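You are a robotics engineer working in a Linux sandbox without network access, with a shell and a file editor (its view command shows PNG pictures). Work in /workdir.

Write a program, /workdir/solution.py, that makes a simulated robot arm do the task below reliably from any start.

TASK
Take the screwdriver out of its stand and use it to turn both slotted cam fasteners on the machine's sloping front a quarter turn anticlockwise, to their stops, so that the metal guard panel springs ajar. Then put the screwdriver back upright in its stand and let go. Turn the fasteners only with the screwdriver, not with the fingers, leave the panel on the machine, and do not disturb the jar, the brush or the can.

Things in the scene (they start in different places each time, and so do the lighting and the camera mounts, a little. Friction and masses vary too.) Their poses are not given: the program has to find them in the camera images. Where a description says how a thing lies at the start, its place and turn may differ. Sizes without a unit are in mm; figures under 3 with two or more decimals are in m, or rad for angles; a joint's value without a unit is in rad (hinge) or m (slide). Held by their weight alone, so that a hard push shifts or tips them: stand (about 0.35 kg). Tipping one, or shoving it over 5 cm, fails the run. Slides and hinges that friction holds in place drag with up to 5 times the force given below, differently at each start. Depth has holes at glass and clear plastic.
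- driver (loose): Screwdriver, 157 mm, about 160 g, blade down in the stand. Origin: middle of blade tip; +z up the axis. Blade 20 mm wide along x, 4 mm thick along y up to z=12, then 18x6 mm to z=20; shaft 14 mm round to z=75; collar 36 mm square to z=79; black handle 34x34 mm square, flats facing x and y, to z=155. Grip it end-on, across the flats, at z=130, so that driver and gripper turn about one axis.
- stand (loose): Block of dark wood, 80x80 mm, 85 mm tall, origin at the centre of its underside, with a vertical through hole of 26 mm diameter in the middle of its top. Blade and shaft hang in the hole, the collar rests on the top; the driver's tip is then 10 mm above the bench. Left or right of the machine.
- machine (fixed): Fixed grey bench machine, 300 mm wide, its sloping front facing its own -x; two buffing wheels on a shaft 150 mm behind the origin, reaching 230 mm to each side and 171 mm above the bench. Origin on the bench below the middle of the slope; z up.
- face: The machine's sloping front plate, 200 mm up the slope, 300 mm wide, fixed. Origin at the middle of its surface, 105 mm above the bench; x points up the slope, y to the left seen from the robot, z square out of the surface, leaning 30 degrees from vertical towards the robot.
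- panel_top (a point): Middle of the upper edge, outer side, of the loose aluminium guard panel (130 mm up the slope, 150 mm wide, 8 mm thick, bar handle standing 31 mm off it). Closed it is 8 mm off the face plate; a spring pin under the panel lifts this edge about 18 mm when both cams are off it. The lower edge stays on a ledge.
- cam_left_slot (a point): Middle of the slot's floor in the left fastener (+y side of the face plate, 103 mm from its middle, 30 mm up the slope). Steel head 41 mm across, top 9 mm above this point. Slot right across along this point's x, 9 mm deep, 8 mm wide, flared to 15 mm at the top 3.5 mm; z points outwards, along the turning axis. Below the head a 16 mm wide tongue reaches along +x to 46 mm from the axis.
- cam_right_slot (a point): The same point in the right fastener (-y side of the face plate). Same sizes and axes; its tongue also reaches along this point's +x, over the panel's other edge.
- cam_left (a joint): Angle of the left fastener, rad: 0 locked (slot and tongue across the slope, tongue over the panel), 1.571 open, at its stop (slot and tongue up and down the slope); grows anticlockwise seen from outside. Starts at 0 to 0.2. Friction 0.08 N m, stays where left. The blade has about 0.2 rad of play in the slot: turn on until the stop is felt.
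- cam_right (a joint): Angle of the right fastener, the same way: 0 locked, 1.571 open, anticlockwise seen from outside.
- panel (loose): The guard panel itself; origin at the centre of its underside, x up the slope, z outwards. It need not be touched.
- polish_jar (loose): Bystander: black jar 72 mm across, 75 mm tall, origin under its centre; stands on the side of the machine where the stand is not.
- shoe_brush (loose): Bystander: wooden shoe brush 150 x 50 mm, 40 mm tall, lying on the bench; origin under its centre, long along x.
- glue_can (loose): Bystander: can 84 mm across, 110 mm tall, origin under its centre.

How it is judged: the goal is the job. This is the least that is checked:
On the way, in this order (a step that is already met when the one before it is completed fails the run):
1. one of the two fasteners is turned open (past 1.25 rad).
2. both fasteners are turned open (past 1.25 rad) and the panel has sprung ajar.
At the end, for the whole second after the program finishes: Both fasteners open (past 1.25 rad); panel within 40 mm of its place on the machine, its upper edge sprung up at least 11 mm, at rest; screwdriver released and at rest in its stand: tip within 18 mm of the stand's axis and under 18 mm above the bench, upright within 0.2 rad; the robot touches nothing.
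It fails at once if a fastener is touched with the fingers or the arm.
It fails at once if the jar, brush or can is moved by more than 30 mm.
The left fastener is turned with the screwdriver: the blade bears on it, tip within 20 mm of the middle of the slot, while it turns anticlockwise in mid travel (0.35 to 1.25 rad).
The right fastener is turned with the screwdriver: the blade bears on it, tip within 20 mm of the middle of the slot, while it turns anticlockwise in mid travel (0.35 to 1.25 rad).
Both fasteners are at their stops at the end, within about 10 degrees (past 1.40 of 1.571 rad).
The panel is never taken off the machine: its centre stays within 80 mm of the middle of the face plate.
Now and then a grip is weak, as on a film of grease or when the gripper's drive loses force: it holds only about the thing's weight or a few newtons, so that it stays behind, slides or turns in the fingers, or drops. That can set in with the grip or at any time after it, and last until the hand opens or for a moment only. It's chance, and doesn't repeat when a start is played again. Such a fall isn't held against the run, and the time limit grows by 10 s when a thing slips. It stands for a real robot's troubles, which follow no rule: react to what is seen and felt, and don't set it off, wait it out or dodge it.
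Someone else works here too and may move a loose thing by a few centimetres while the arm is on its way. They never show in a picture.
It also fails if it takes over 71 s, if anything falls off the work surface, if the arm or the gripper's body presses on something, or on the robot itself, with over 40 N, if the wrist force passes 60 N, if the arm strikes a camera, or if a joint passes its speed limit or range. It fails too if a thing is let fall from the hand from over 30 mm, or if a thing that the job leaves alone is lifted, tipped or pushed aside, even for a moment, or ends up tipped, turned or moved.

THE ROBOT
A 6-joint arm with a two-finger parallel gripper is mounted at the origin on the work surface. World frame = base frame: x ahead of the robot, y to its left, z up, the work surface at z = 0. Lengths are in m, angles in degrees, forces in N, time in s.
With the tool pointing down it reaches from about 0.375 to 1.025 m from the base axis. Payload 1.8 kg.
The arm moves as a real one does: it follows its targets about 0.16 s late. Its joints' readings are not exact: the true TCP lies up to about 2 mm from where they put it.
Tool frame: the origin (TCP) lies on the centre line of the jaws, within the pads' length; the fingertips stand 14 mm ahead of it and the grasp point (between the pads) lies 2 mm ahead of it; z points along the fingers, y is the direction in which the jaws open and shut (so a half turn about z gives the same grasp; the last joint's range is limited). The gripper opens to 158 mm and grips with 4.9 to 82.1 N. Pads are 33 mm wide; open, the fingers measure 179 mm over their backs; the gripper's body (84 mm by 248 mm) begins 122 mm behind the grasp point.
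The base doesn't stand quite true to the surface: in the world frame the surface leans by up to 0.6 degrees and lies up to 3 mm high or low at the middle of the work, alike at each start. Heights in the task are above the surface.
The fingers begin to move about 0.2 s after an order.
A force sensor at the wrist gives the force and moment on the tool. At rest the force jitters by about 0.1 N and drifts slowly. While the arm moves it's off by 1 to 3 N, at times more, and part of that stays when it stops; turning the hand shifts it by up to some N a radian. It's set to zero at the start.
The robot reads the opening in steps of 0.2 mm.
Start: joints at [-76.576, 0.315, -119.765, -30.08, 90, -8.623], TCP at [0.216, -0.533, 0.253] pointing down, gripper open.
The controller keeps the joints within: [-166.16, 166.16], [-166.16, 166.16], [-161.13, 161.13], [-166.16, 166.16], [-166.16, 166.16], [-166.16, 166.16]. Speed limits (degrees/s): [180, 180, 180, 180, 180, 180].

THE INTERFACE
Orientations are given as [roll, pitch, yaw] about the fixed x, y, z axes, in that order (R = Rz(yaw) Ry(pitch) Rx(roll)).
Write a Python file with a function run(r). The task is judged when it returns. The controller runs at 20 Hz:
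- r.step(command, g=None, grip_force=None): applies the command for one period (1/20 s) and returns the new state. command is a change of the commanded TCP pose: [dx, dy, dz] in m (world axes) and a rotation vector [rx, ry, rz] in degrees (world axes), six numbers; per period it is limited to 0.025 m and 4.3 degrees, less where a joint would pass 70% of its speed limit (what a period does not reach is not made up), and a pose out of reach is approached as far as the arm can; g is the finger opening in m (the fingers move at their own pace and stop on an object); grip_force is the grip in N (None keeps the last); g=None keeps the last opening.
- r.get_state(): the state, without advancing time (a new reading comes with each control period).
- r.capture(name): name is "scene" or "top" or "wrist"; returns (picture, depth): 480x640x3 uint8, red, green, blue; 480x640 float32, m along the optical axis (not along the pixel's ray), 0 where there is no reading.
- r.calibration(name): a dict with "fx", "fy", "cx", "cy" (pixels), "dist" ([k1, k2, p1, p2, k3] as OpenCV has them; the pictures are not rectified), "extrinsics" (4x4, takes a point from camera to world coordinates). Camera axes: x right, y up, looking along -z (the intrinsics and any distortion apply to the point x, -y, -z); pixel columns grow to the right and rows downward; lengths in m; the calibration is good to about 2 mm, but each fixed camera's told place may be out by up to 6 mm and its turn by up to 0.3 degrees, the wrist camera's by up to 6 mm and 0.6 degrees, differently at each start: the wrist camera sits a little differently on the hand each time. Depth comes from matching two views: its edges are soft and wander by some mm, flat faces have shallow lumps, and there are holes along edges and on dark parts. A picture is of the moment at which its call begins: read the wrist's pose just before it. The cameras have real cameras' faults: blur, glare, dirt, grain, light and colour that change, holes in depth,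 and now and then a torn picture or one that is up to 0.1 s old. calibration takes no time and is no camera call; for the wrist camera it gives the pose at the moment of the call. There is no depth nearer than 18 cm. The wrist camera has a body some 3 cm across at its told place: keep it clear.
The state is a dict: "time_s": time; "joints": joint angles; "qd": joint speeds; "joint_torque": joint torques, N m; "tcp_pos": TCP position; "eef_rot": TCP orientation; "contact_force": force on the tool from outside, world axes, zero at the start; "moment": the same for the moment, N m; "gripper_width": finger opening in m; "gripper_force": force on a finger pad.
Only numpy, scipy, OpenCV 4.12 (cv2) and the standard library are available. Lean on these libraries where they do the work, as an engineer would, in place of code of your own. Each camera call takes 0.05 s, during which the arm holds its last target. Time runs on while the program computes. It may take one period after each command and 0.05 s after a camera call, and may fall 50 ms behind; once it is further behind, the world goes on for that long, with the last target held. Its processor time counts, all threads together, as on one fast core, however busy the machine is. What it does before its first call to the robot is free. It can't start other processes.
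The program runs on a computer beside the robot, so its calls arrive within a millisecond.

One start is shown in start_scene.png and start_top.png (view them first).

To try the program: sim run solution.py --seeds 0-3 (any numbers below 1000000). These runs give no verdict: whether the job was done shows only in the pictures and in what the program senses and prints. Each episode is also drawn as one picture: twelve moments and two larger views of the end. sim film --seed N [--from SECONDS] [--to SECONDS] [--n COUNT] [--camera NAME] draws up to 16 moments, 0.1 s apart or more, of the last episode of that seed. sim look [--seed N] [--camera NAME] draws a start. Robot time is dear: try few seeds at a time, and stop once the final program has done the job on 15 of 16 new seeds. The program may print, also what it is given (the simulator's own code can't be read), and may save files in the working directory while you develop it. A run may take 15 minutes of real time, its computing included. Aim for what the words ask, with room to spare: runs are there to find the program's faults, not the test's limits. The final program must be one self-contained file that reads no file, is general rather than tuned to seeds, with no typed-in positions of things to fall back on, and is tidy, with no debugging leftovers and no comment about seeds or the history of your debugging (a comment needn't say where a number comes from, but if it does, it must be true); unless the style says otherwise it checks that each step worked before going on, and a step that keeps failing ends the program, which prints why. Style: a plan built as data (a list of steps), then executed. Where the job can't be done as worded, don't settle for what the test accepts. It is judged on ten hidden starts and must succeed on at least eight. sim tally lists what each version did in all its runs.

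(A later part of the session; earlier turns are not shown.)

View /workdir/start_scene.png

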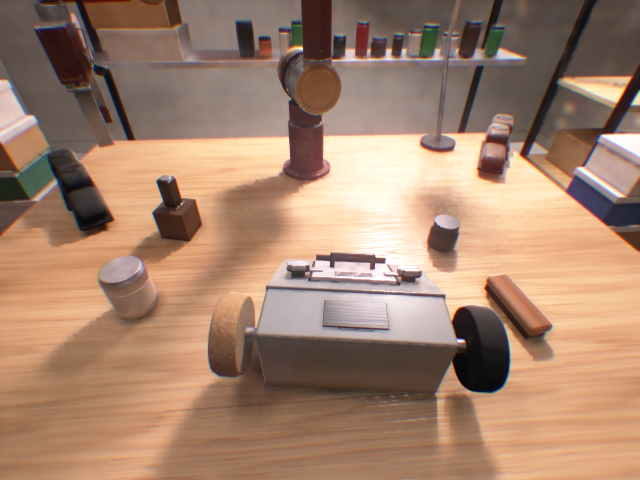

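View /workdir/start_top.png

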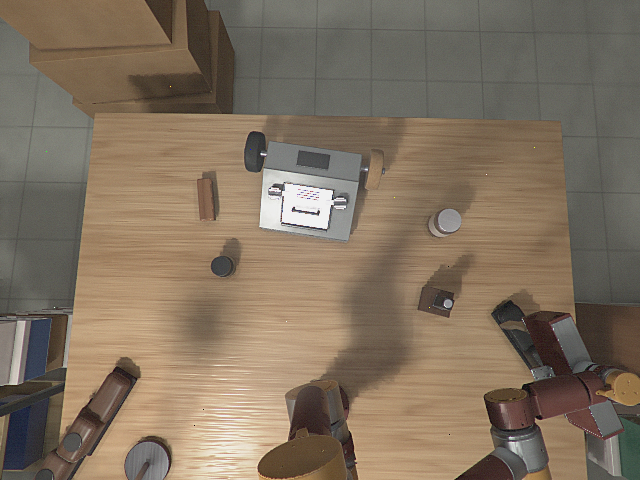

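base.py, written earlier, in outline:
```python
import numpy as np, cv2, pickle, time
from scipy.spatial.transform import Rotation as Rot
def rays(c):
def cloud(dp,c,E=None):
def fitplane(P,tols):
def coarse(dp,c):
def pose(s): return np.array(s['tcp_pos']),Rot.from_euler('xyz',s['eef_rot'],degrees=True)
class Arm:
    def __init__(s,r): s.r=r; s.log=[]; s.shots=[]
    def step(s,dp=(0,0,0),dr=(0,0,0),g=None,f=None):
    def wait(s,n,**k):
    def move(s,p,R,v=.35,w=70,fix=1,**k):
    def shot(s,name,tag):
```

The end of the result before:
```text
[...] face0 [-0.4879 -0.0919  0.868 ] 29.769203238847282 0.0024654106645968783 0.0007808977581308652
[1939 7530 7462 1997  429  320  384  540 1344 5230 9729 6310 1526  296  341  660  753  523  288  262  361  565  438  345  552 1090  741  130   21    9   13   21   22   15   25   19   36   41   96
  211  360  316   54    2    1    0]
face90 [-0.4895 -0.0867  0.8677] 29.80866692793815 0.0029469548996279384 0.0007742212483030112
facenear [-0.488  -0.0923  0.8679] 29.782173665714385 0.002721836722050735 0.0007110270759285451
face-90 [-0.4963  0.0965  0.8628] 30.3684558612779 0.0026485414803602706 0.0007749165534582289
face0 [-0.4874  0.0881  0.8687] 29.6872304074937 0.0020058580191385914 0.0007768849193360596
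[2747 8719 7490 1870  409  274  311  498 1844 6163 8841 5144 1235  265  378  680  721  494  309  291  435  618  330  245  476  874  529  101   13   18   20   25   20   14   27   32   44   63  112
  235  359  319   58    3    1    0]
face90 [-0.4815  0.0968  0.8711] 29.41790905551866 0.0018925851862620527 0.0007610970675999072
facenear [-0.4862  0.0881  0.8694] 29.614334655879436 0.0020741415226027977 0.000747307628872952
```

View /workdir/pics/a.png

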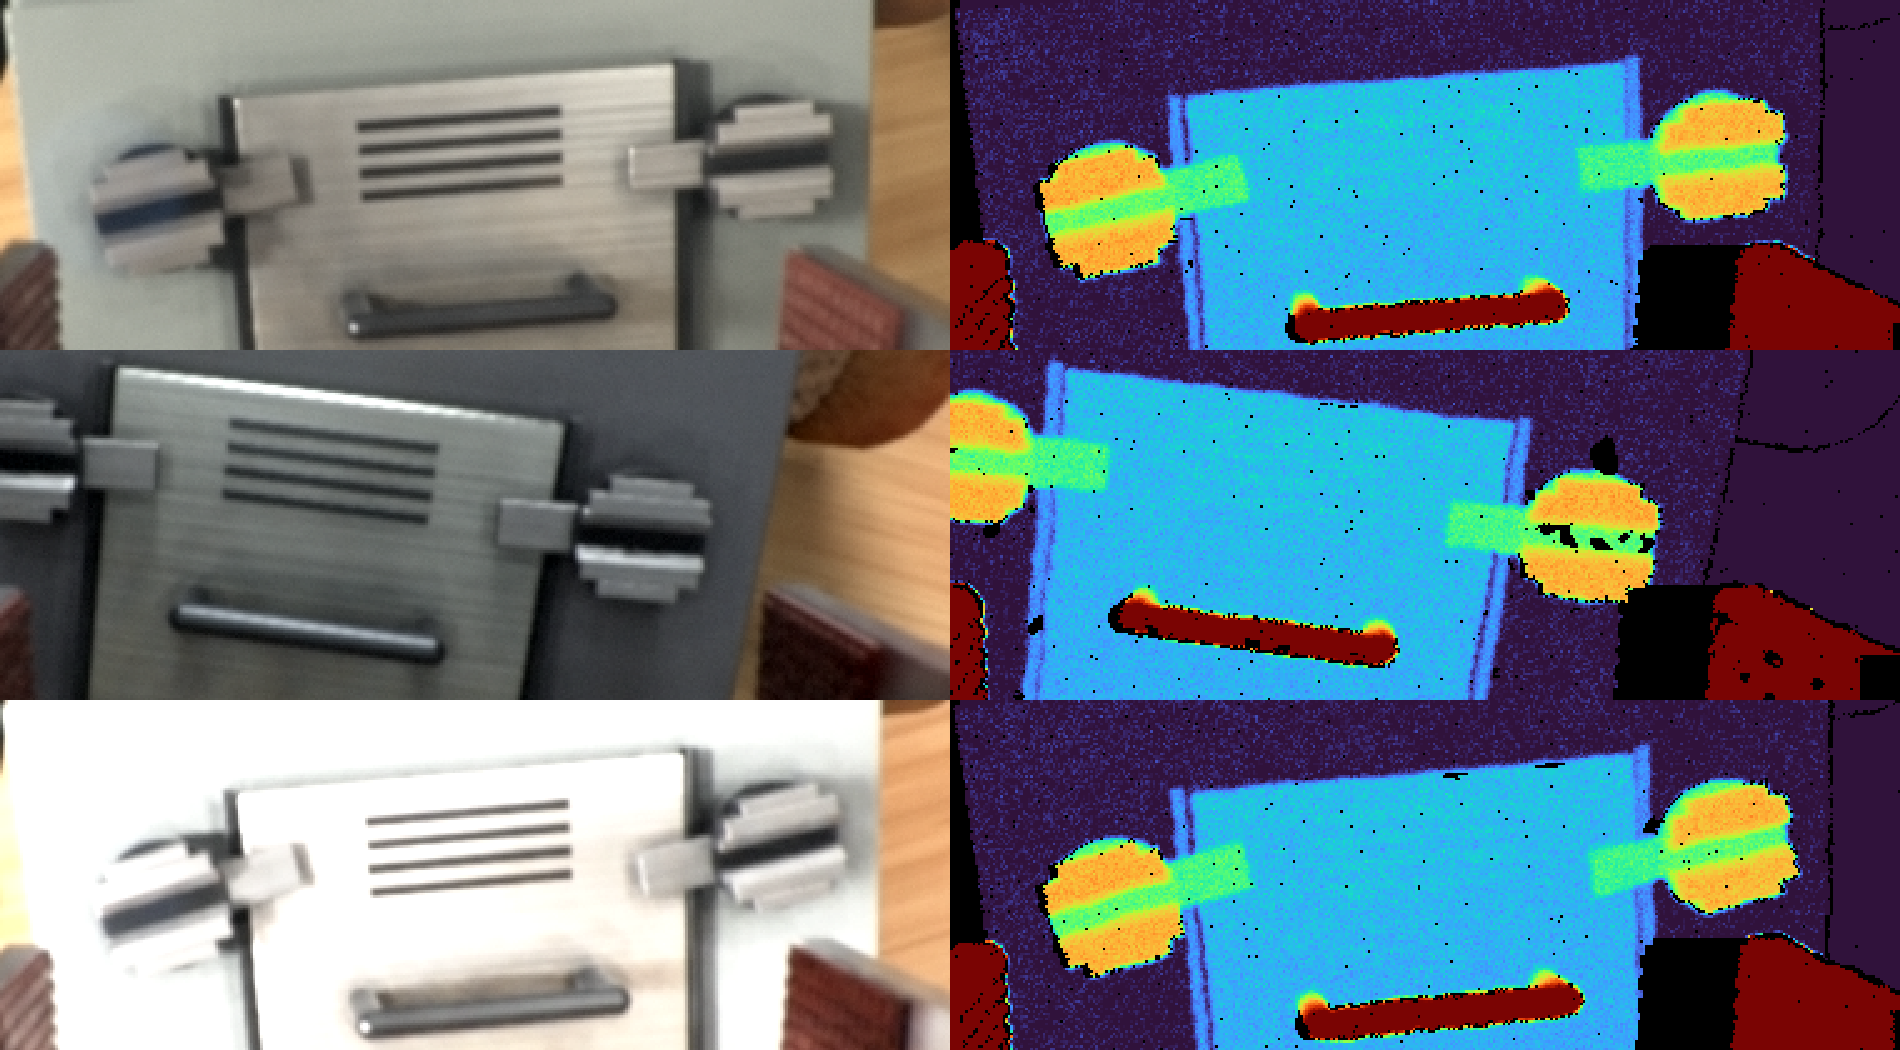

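```bash
cd /workdir; cat > t3.py <<'E'
from base import *
import glob
np.set_printoptions(precision=4,suppress=True,linewidth=200)
D=[pickle.load(open(f,'rb')) for f in sorted(glob.glob('data/p1_*'))]
log=D[0][1]
p0,R0=pose(D[0][0][0][5]); cp=np.array([0.216, -0.533, 0.253]); cR=down(-67.953)
for i,(d,s) in enumerate(log):
    cp=cp+d[:3]; cR=Rot.from_rotvec(d[3:])*cR; p,R=pose(s)
    if i>225 and not d.any() and i<400: print(i,round(s['time_s'],2),((p-cp)*1e3).round(2),np.degrees((R*cR.inv()).as_rotvec()).round(2),abs(s['qd']).max().round(2),s['contact_force'].round(2),s['moment'].round(3))
E
python3 t3.py
cat base.py > probe2.py; cat >> probe2.py <<'E'
def handle(dp,c,h):
    P=cloud(dp,c); m=(dp>0)&(np.linalg.norm(P[...,:2]-h[:2],axis=-1)<.05)&(abs(P[...,2]-h[2]+.01)<.03)
    top=np.percentile(P[m][:,2],80); m&=(P[...,2]>top-.012)
    m=cv2.morphologyEx(m.astype(np.uint8),cv2.MORPH_OPEN,np.ones((3,3)))>0
    (x,y),wh,a=cv2.minAreaRect(P[m][:,:2].astype(np.float32)*1000); print('handle',x,y,wh,a,top)
    return np.array([x/1e3,y/1e3,top]),(a+45)%90-45
def run(r):
    a=Arm(r); im,dp,c=a.shot('top','start'); a.shot('scene','start'); C=coarse(dp,c)
    F=Rot.from_matrix(C['R']); n=C['R'][:,2]; h=C['cands'][0]
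    a.move(np.array([.48,-.3,.3]),down(-35),fix=0)
    a.move(h+[0,0,.08],down(0),fix=0); _,dp,c=a.shot('wrist','drv'); h,yaw=handle(dp,c,h)
    a.move(h+[0,0,.02],down(yaw),fix=0,g=.1); _,dp,c=a.shot('wrist','drv'); h,yaw=handle(dp,c,h)
    a.move(h+[0,0,-.025],down(yaw)); a.shot('wrist','pre')
    a.wait(25,g=0.,f=70); a.shot('wrist','grip')
    a.move(h+[0,0,.075],down(yaw),fix=0); a.shot('wrist','lift'); a.shot('scene','lift')
    a.move(h+[-.05,0,.075],down(yaw),fix=0); a.shot('wrist','stand')
    a.move(h+[-.0,0,.14],down(0),fix=0); a.shot('scene','show0')
    cam=C['face']+C['R']@[.03,.103*np.sign(h[1]),.025]
    a.move(cam+n*.18,F*down(0),fix=0); a.shot('wrist','cam0');a.shot('scene','cam0')
    a.move(cam+n*.18,F*down(-90),fix=0); a.shot('wrist','cam90');a.shot('scene','cam90')
    pickle.dump((a.shots,a.log,C),open('data/p2_%d.pkl'%int(C['face'][0]*1e5),'wb'))
E
sim run probe2.py --seeds 3-5
cat > v3.py <<'E'
from base import *
import glob
for k,f in enumerate(sorted(glob.glob('data/p2_*'))):
    S,log,C=pickle.load(open(f,'rb'))
    rows=[];sc=[]
    for s in S[4:]:
        P=cloud(s[3],s[4]); p,R=pose(s[5]); L=(P-p)@R.as_matrix()
        if s[1]=='wrist':
            z=cv2.applyColorMap(np.clip((L[...,2]+.04)/.22*255,0,255).astype(np.uint8),cv2.COLORMAP_TURBO);z[s[3]==0]=0
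            rows.append(np.vstack([s[2][100:400,220:530,::-1],z[100:400,220:530]]))
        else:
            E=s[4]['extrinsics'];q=(p+R.apply([0,0,.1])-E[:3,3])@E[:3,:3];u=int(319.5+330*q[0]/-q[2]);v=int(239.5-330*q[1]/-q[2])
            z=cv2.applyColorMap(np.clip((s[3]+q[2]+.1)/.3*255,0,255).astype(np.uint8),cv2.COLORMAP_TURBO);z[s[3]==0]=0
            sc.append(cv2.resize(np.hstack([s[2][v-40:v+40,u-29:u+29,::-1],z[v-40:v+40,u-29:u+29]]),None,fx=4,fy=4,interpolation=0))
    A=np.hstack(rows);B=np.hstack(sc);w=min(A.shape[1],B.shape[1])
    cv2.imwrite('pics/g%d.png'%k,np.vstack([A[:,:w],B[:,:w]]))
    print([(round(s['time_s'],2),round(s['gripper_width'],4),round(s['gripper_force'],1)) for _,s in log if .03<s['gripper_width']<.099][:25])
E
python3 v3.py
```

View /workdir/pics/g0.png

View /workdir/pics/g1.png

View /workdir/pics/g2.png

```text
240 12.3 [-3.48  0.72 -3.24] [-0.74  0.58  1.14] 13.4 [-0.06 -0.22  0.15] [ 0.249  0.84  -0.02 ]
241 12.35 [-3.08  0.81 -3.34] [-0.45  0.49  0.69] 8.11 [-0.24  0.2   0.01] [0.251 0.864 0.004]
242 12.4 [-2.43  0.72 -2.84] [-0.28  0.37  0.42] 4.76 [-0.29  0.59  0.41] [ 0.27   0.841 -0.024]
243 12.45 [-1.78  0.58 -2.18] [-0.19  0.25  0.25] 2.72 [ 0.03 -0.05  0.3 ] [ 0.251  0.821 -0.001]
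244 12.5 [-1.32  0.48 -1.74] [-0.12  0.17  0.16] 1.56 [-0.04 -0.53  0.05] [ 0.25   0.828 -0.009]
245 12.55 [-1.05  0.36 -1.55] [-0.08  0.14  0.1 ] 0.81 [-0.05 -0.31 -0.18] [ 0.249  0.833 -0.   ]
246 12.6 [-0.87  0.25 -1.4 ] [-0.06  0.12  0.06] 0.43 [-0.43 -0.2  -0.18] [0.252 0.832 0.005]
247 12.65 [-0.7   0.19 -1.26] [-0.04  0.1   0.04] 0.33 [-0.21 -0.05  0.18] [0.244 0.827 0.   ]
250 12.8 [-0.95  0.51 -1.79] [-0.06  0.14  0.06] 0.62 [-0.17  0.53  0.11] [ 0.25   0.858 -0.002]
251 12.85 [-0.65  0.22 -1.54] [-0.04  0.1   0.03] 0.57 [-0.24  0.59  0.36] [ 0.242  0.798 -0.005]
252 12.9 [-0.43  0.08 -1.36] [-0.03  0.08  0.01] 0.37 [-0.38  0.19  0.04] [ 0.254  0.804 -0.004]
253 12.95 [-0.33  0.03 -1.3 ] [-0.01  0.07  0.  ] 0.15 [-0.15 -0.18  0.07] [0.249 0.828 0.001]
254 13.0 [-0.3  -0.01 -1.28] [-0.01  0.07 -0.  ] 0.09 [-0.21 -0.07 -0.07] [0.232 0.838 0.009]
255 13.05 [-0.27 -0.01 -1.26] [-0.    0.06 -0.  ] 0.14 [-0.18  0.18  0.01] [0.254 0.827 0.006]
256 13.1 [-0.26 -0.   -1.25] [-0.    0.06 -0.  ] 0.06 [-0.21  0.13  0.07] [ 0.261  0.841 -0.014]
257 13.15 [-0.25 -0.   -1.24] [ 0.    0.06 -0.  ] 0.07 [-0.13  0.06  0.01] [ 0.244  0.845 -0.006]
273 14.0 [  9.19  -2.13 -16.43] [-0.81 -5.39 -2.6 ] 52.68 [-0.21 -0.84  1.79] [0.052 0.091 0.006]
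274 14.05 [  7.94  -1.88 -12.9 ] [-0.67 -4.42 -2.13] 32.18 [ 0.66 -0.04  1.96] [0.039 0.08  0.002]
275 14.1 [  6.59  -1.59 -11.59] [-0.58 -3.76 -1.85] 18.82 [ 1.29 -0.35  0.89] [0.037 0.087 0.015]
276 14.15 [  5.16  -1.31 -11.72] [-0.5  -3.28 -1.67] 11.99 [ 0.79 -0.03  0.53] [ 0.037  0.088 -0.011]
277 14.2 [  3.86  -1.08 -12.23] [-0.45 -2.93 -1.54] 7.37 [-0.34 -0.35 -0.06] [ 0.045  0.132 -0.015]
278 14.25 [  3.17  -0.88 -12.41] [-0.41 -2.73 -1.46] 4.14 [-0.22  0.29 -0.4 ] [0.056 0.107 0.015]
279 14.3 [  3.01  -0.84 -12.2 ] [-0.4  -2.65 -1.42] 2.26 [ 0.19  0.37 -0.33] [0.049 0.103 0.006]
280 14.35 [  3.1   -0.86 -11.81] [-0.39 -2.63 -1.38] 1.45 [-0.08 -0.03 -0.15] [0.045 0.089 0.   ]
307 15.7 [ 4.59  6.45 -7.06] [-2.12 -1.66 -0.18] 9.45 [-0.44 -0.6   0.87] [-0.113  0.076 -0.015]
308 15.75 [ 3.53  3.22 -8.22] [-2.11 -1.63 -0.71] 5.27 [-0.42 -0.3   0.64] [-0.12   0.07   0.001]
309 15.8 [ 3.01  1.69 -9.12] [-2.07 -1.61 -0.99] 2.33 [-0.19  0.21  0.65] [-0.037  0.045  0.001]
310 15.85 [ 2.9   0.97 -9.68] [-2.05 -1.6  -1.12] 1.42 [-0.34  0.22  0.14] [-0.002  0.039  0.012]
311 15.9 [ 2.97  0.54 -9.93] [-2.05 -1.6  -1.19] 1.08 [0.14 0.34 0.1 ] [-0.01   0.008  0.001]
312 15.95 [  3.11   0.42 -10.14] [-2.05 -1.6  -1.21] 0.77 [0.35 0.04 0.2 ] [-0.004 -0.006 -0.009]
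313 16.0 [  3.18   0.41 -10.37] [-2.04 -1.6  -1.22] 0.6 [-0.21  0.03 -0.  ] [ 0.025  0.013 -0.002]
314 16.05 [  3.2    0.34 -10.53] [-2.04 -1.59 -1.23] 0.42 [-0.17  0.12  0.16] [ 0.007  0.013 -0.01 ]
317 16.2 [ 3.77  1.04 -9.49] [-1.99 -1.63 -1.12] 2.16 [ 0.03  0.09 -0.01] [0.037 0.001 0.004]
318 16.25 [ 3.82  0.34 -9.67] [-2.05 -1.63 -1.18] 1.69 [-0.05 -0.14  0.28] [ 0.007 -0.     0.011]
319 16.3 [ 3.73 -0.22 -9.88] [-2.09 -1.61 -1.22] 0.83 [ 0.11 -0.03  0.21] [0.009 0.032 0.012]
320 16.35 [  3.79  -0.36 -10.  ] [-2.09 -1.62 -1.24] 0.5 [0.26 0.15 0.15] [0.033 0.033 0.001]
321 16.4 [ 3.8  -0.57 -9.99] [-2.11 -1.62 -1.26] 0.46 [ 0.21 -0.03 -0.09] [ 0.01   0.009 -0.   ]
322 16.45 [ 3.78 -0.77 -9.95] [-2.13 -1.62 -1.27] 0.19 [-0.14  0.01 -0.1 ] [0.01  0.035 0.008]
323 16.5 [ 3.78 -0.8  -9.96] [-2.13 -1.63 -1.28] 0.1 [ 0.12  0.04 -0.07] [ 0.013  0.013 -0.01 ]
324 16.55 [ 3.75 -0.85 -9.96] [-2.14 -1.62 -1.28] 0.1 [ 0.07 -0.01 -0.1 ] [ 0.038  0.023 -0.005]
364 18.6 [ 4.31 -2.23 -9.3 ] [ 1.49 -2.21 -2.62] 13.49 [-0.24  0.26 -0.37] [0.057 0.002 0.03 ]
365 18.65 [ 4.31 -2.23 -9.3 ] [ 1.5  -2.2  -2.08] 8.1 [-0.18  0.37  0.08] [0.039 0.016 0.004]
366 18.7 [ 4.3  -2.23 -9.3 ] [ 1.5  -2.2  -1.77] 4.73 [-0.1  -0.07  0.3 ] [ 0.024  0.007 -0.003]
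367 18.75 [ 4.31 -2.24 -9.3 ] [ 1.51 -2.2  -1.59] 2.78 [0.02 0.28 0.08] [0.046 0.028 0.008]
368 18.8 [ 4.14 -2.12 -9.5 ] [ 1.52 -2.18 -1.48] 1.62 [0.09 0.36 0.49] [ 0.033 -0.005 -0.015]
369 18.85 [ 3.84 -1.8  -9.99] [ 1.56 -2.14 -1.42] 0.9 [ 0.27  0.54 -0.24] [ 0.049 -0.001 -0.011]
370 18.9 [  3.56  -1.61 -10.37] [ 1.58 -2.1  -1.39] 0.6 [-0.13  0.28 -0.39] [ 0.038  0.021 -0.001]
371 18.95 [  3.47  -1.52 -10.49] [ 1.59 -2.1  -1.37] 0.25 [-0.18  0.55 -0.07] [0.056 0.013 0.006]
374 19.1 [  3.08  -2.01 -11.23] [ 1.57 -2.03 -1.42] 0.41 [-0.21  0.22 -0.08] [ 0.028  0.017 -0.02 ]
375 19.15 [  3.08  -2.03 -11.2 ] [ 1.57 -2.04 -1.41] 0.25 [-0.28  0.22  0.08] [0.036 0.019 0.003]
376 19.2 [  3.1   -2.06 -11.18] [ 1.57 -2.04 -1.4 ] 0.12 [-0.35  0.22  0.11] [0.038 0.    0.01 ]
377 19.25 [  3.09  -2.03 -11.2 ] [ 1.57 -2.04 -1.39] 0.14 [-0.31  0.23  0.03] [ 0.034  0.017 -0.018]
378 19.3 [  3.07  -2.02 -11.2 ] [ 1.57 -2.04 -1.39] 0.34 [-0.06  0.22 -0.16] [ 0.016  0.002 -0.018]
379 19.35 [  3.03  -2.05 -10.98] [ 1.55 -2.05 -1.39] 0.65 [-0.6   0.08 -0.2 ] [0.041 0.037 0.006]
380 19.4 [  3.31  -1.99 -10.57] [ 1.55 -2.11 -1.38] 0.99 [-0.16  0.39 -0.07] [ 0.055 -0.024  0.013]
381 19.45 [  3.35  -1.98 -10.34] [ 1.54 -2.14 -1.38] 0.38 [-0.21  0.27  0.01] [0.023 0.009 0.012]
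seed 3: ran (17.6 s)
  peaks (forces smoothed over 0.04 s; joint_speed as a share of its limit): {'wrist_N': 5.63, 'joint_speed': 0.38}
  printed:
    handle 461.9453430175781 349.64410400390625 (34.56368637084961, 34.44234085083008) 79.44052124023438 0.17271206516445353
    handle 458.1014099121094 333.62872314453125 (66.51811981201172, 35.517093658447266) 78.64183044433594 0.17263399089848944
seed 4: ran (15.3 s)
  peaks (forces smoothed over 0.04 s; joint_speed as a share of its limit): {'wrist_N': 7.59, 'joint_speed': 0.38}
  printed:
    handle 485.72100830078125 -319.437255859375 (34.91559600830078, 34.28358459472656) 89.9793930053711 0.16403828512577534
    handle 484.7868957519531 -303.524169921875 (35.04371643066406, 66.36032104492188) 4.140799522399902 0.16402602357626184
seed 5: ran (15.95 s)
  peaks (forces smoothed over 0.04 s; joint_speed as a share of its limit): {'wrist_N': 3.65, 'joint_speed': 0.44}
  printed:
    handle 387.5508117675781 -335.5047607421875 (35.432533264160156, 33.46632385253906) 50.893272399902344 0.16654645182433098
    handle 385.8369140625 -337.95343017578125 (33.7710075378418, 34.99066925048828) 51.261505126953125 0.16656778047952497
seed 3 drawn, picture: /workdir/pics/film_12_3.png
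seed 4 drawn, picture: /workdir/pics/film_12_4.png
seed 5 drawn, picture: /workdir/pics/film_12_5.png
3 run
[(7.9, 0.0934, 0.0), (7.95, 0.0814, 0.0), (8.0, 0.0675, 2.2), (8.05, 0.0528, 0.4), (8.1, 0.0379, 0.7), (8.15, 0.0344, 68.5), (8.2, 0.0344, 68.5), (8.25, 0.0344, 68.5), (8.3, 0.0344, 68.4), (8.35, 0.0344, 68.5), (8.4, 0.0344, 68.4), (8.45, 0.0344, 68.4), (8.5, 0.0344, 68.4), (8.55, 0.0344, 68.4), (8.6, 0.0344, 68.4), (8.65, 0.0344, 68.4), (8.7, 0.0344, 68.4), (8.75, 0.0344, 68.4), (8.8, 0.0344, 68.4), (8.85, 0.0344, 68.4), (8.9, 0.0344, 68.4), (9.0, 0.0344, 68.4), (9.05, 0.0344, 68.4), (9.1, 0.0344, 68.4), (9.15, 0.0344, 68.6)]
[(6.25, 0.0934, 0.0), (6.3, 0.0814, 0.0), (6.35, 0.0675, 0.0), (6.4, 0.0528, 0.0), (6.45, 0.0379, 0.0), (6.5, 0.0338, 70.0), (6.55, 0.0338, 70.0), (6.6, 0.0338, 70.0), (6.65, 0.0338, 70.0), (6.7, 0.0338, 70.0), (6.75, 0.0338, 70.0), (6.8, 0.0338, 70.0), (6.85, 0.0338, 70.0), (6.9, 0.0338, 70.0), (6.95, 0.0338, 70.0), (7.0, 0.0338, 70.0), (7.05, 0.0338, 70.0), (7.1, 0.0338, 70.0), (7.15, 0.0338, 70.0), (7.2, 0.0338, 70.0), (7.25, 0.0338, 70.0), (7.35, 0.0338, 70.0), (7.4, 0.0338, 70.0), (7.45, 0.0338, 70.0), (7.5, 0.0338, 70.0)]
[(5.9, 0.0934, 0.0), (5.95, 0.0814, 0.0), (6.0, 0.0675, 0.5), (6.05, 0.0528, 1.2), (6.1, 0.0379, 1.0), (6.15, 0.0338, 69.2), (6.2, 0.0338, 69.3), (6.25, 0.0338, 69.2), (6.3, 0.0338, 69.3), (6.35, 0.0338, 69.2), (6.4, 0.0338, 69.2), (6.45, 0.0338, 69.2), (6.5, 0.0338, 69.2), (6.55, 0.0338, 69.2), (6.6, 0.0338, 69.2), (6.65, 0.0338, 69.2), (6.7, 0.0338, 69.2), (6.75, 0.0338, 69.2), (6.8, 0.0338, 69.2), (6.85, 0.0338, 69.2), (6.9, 0.0338, 69.2), (7.0, 0.0338, 69.2), (7.05, 0.0338, 69.2), (7.1, 0.0338, 69.2), (7.15, 0.0338, 69.3)]
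```

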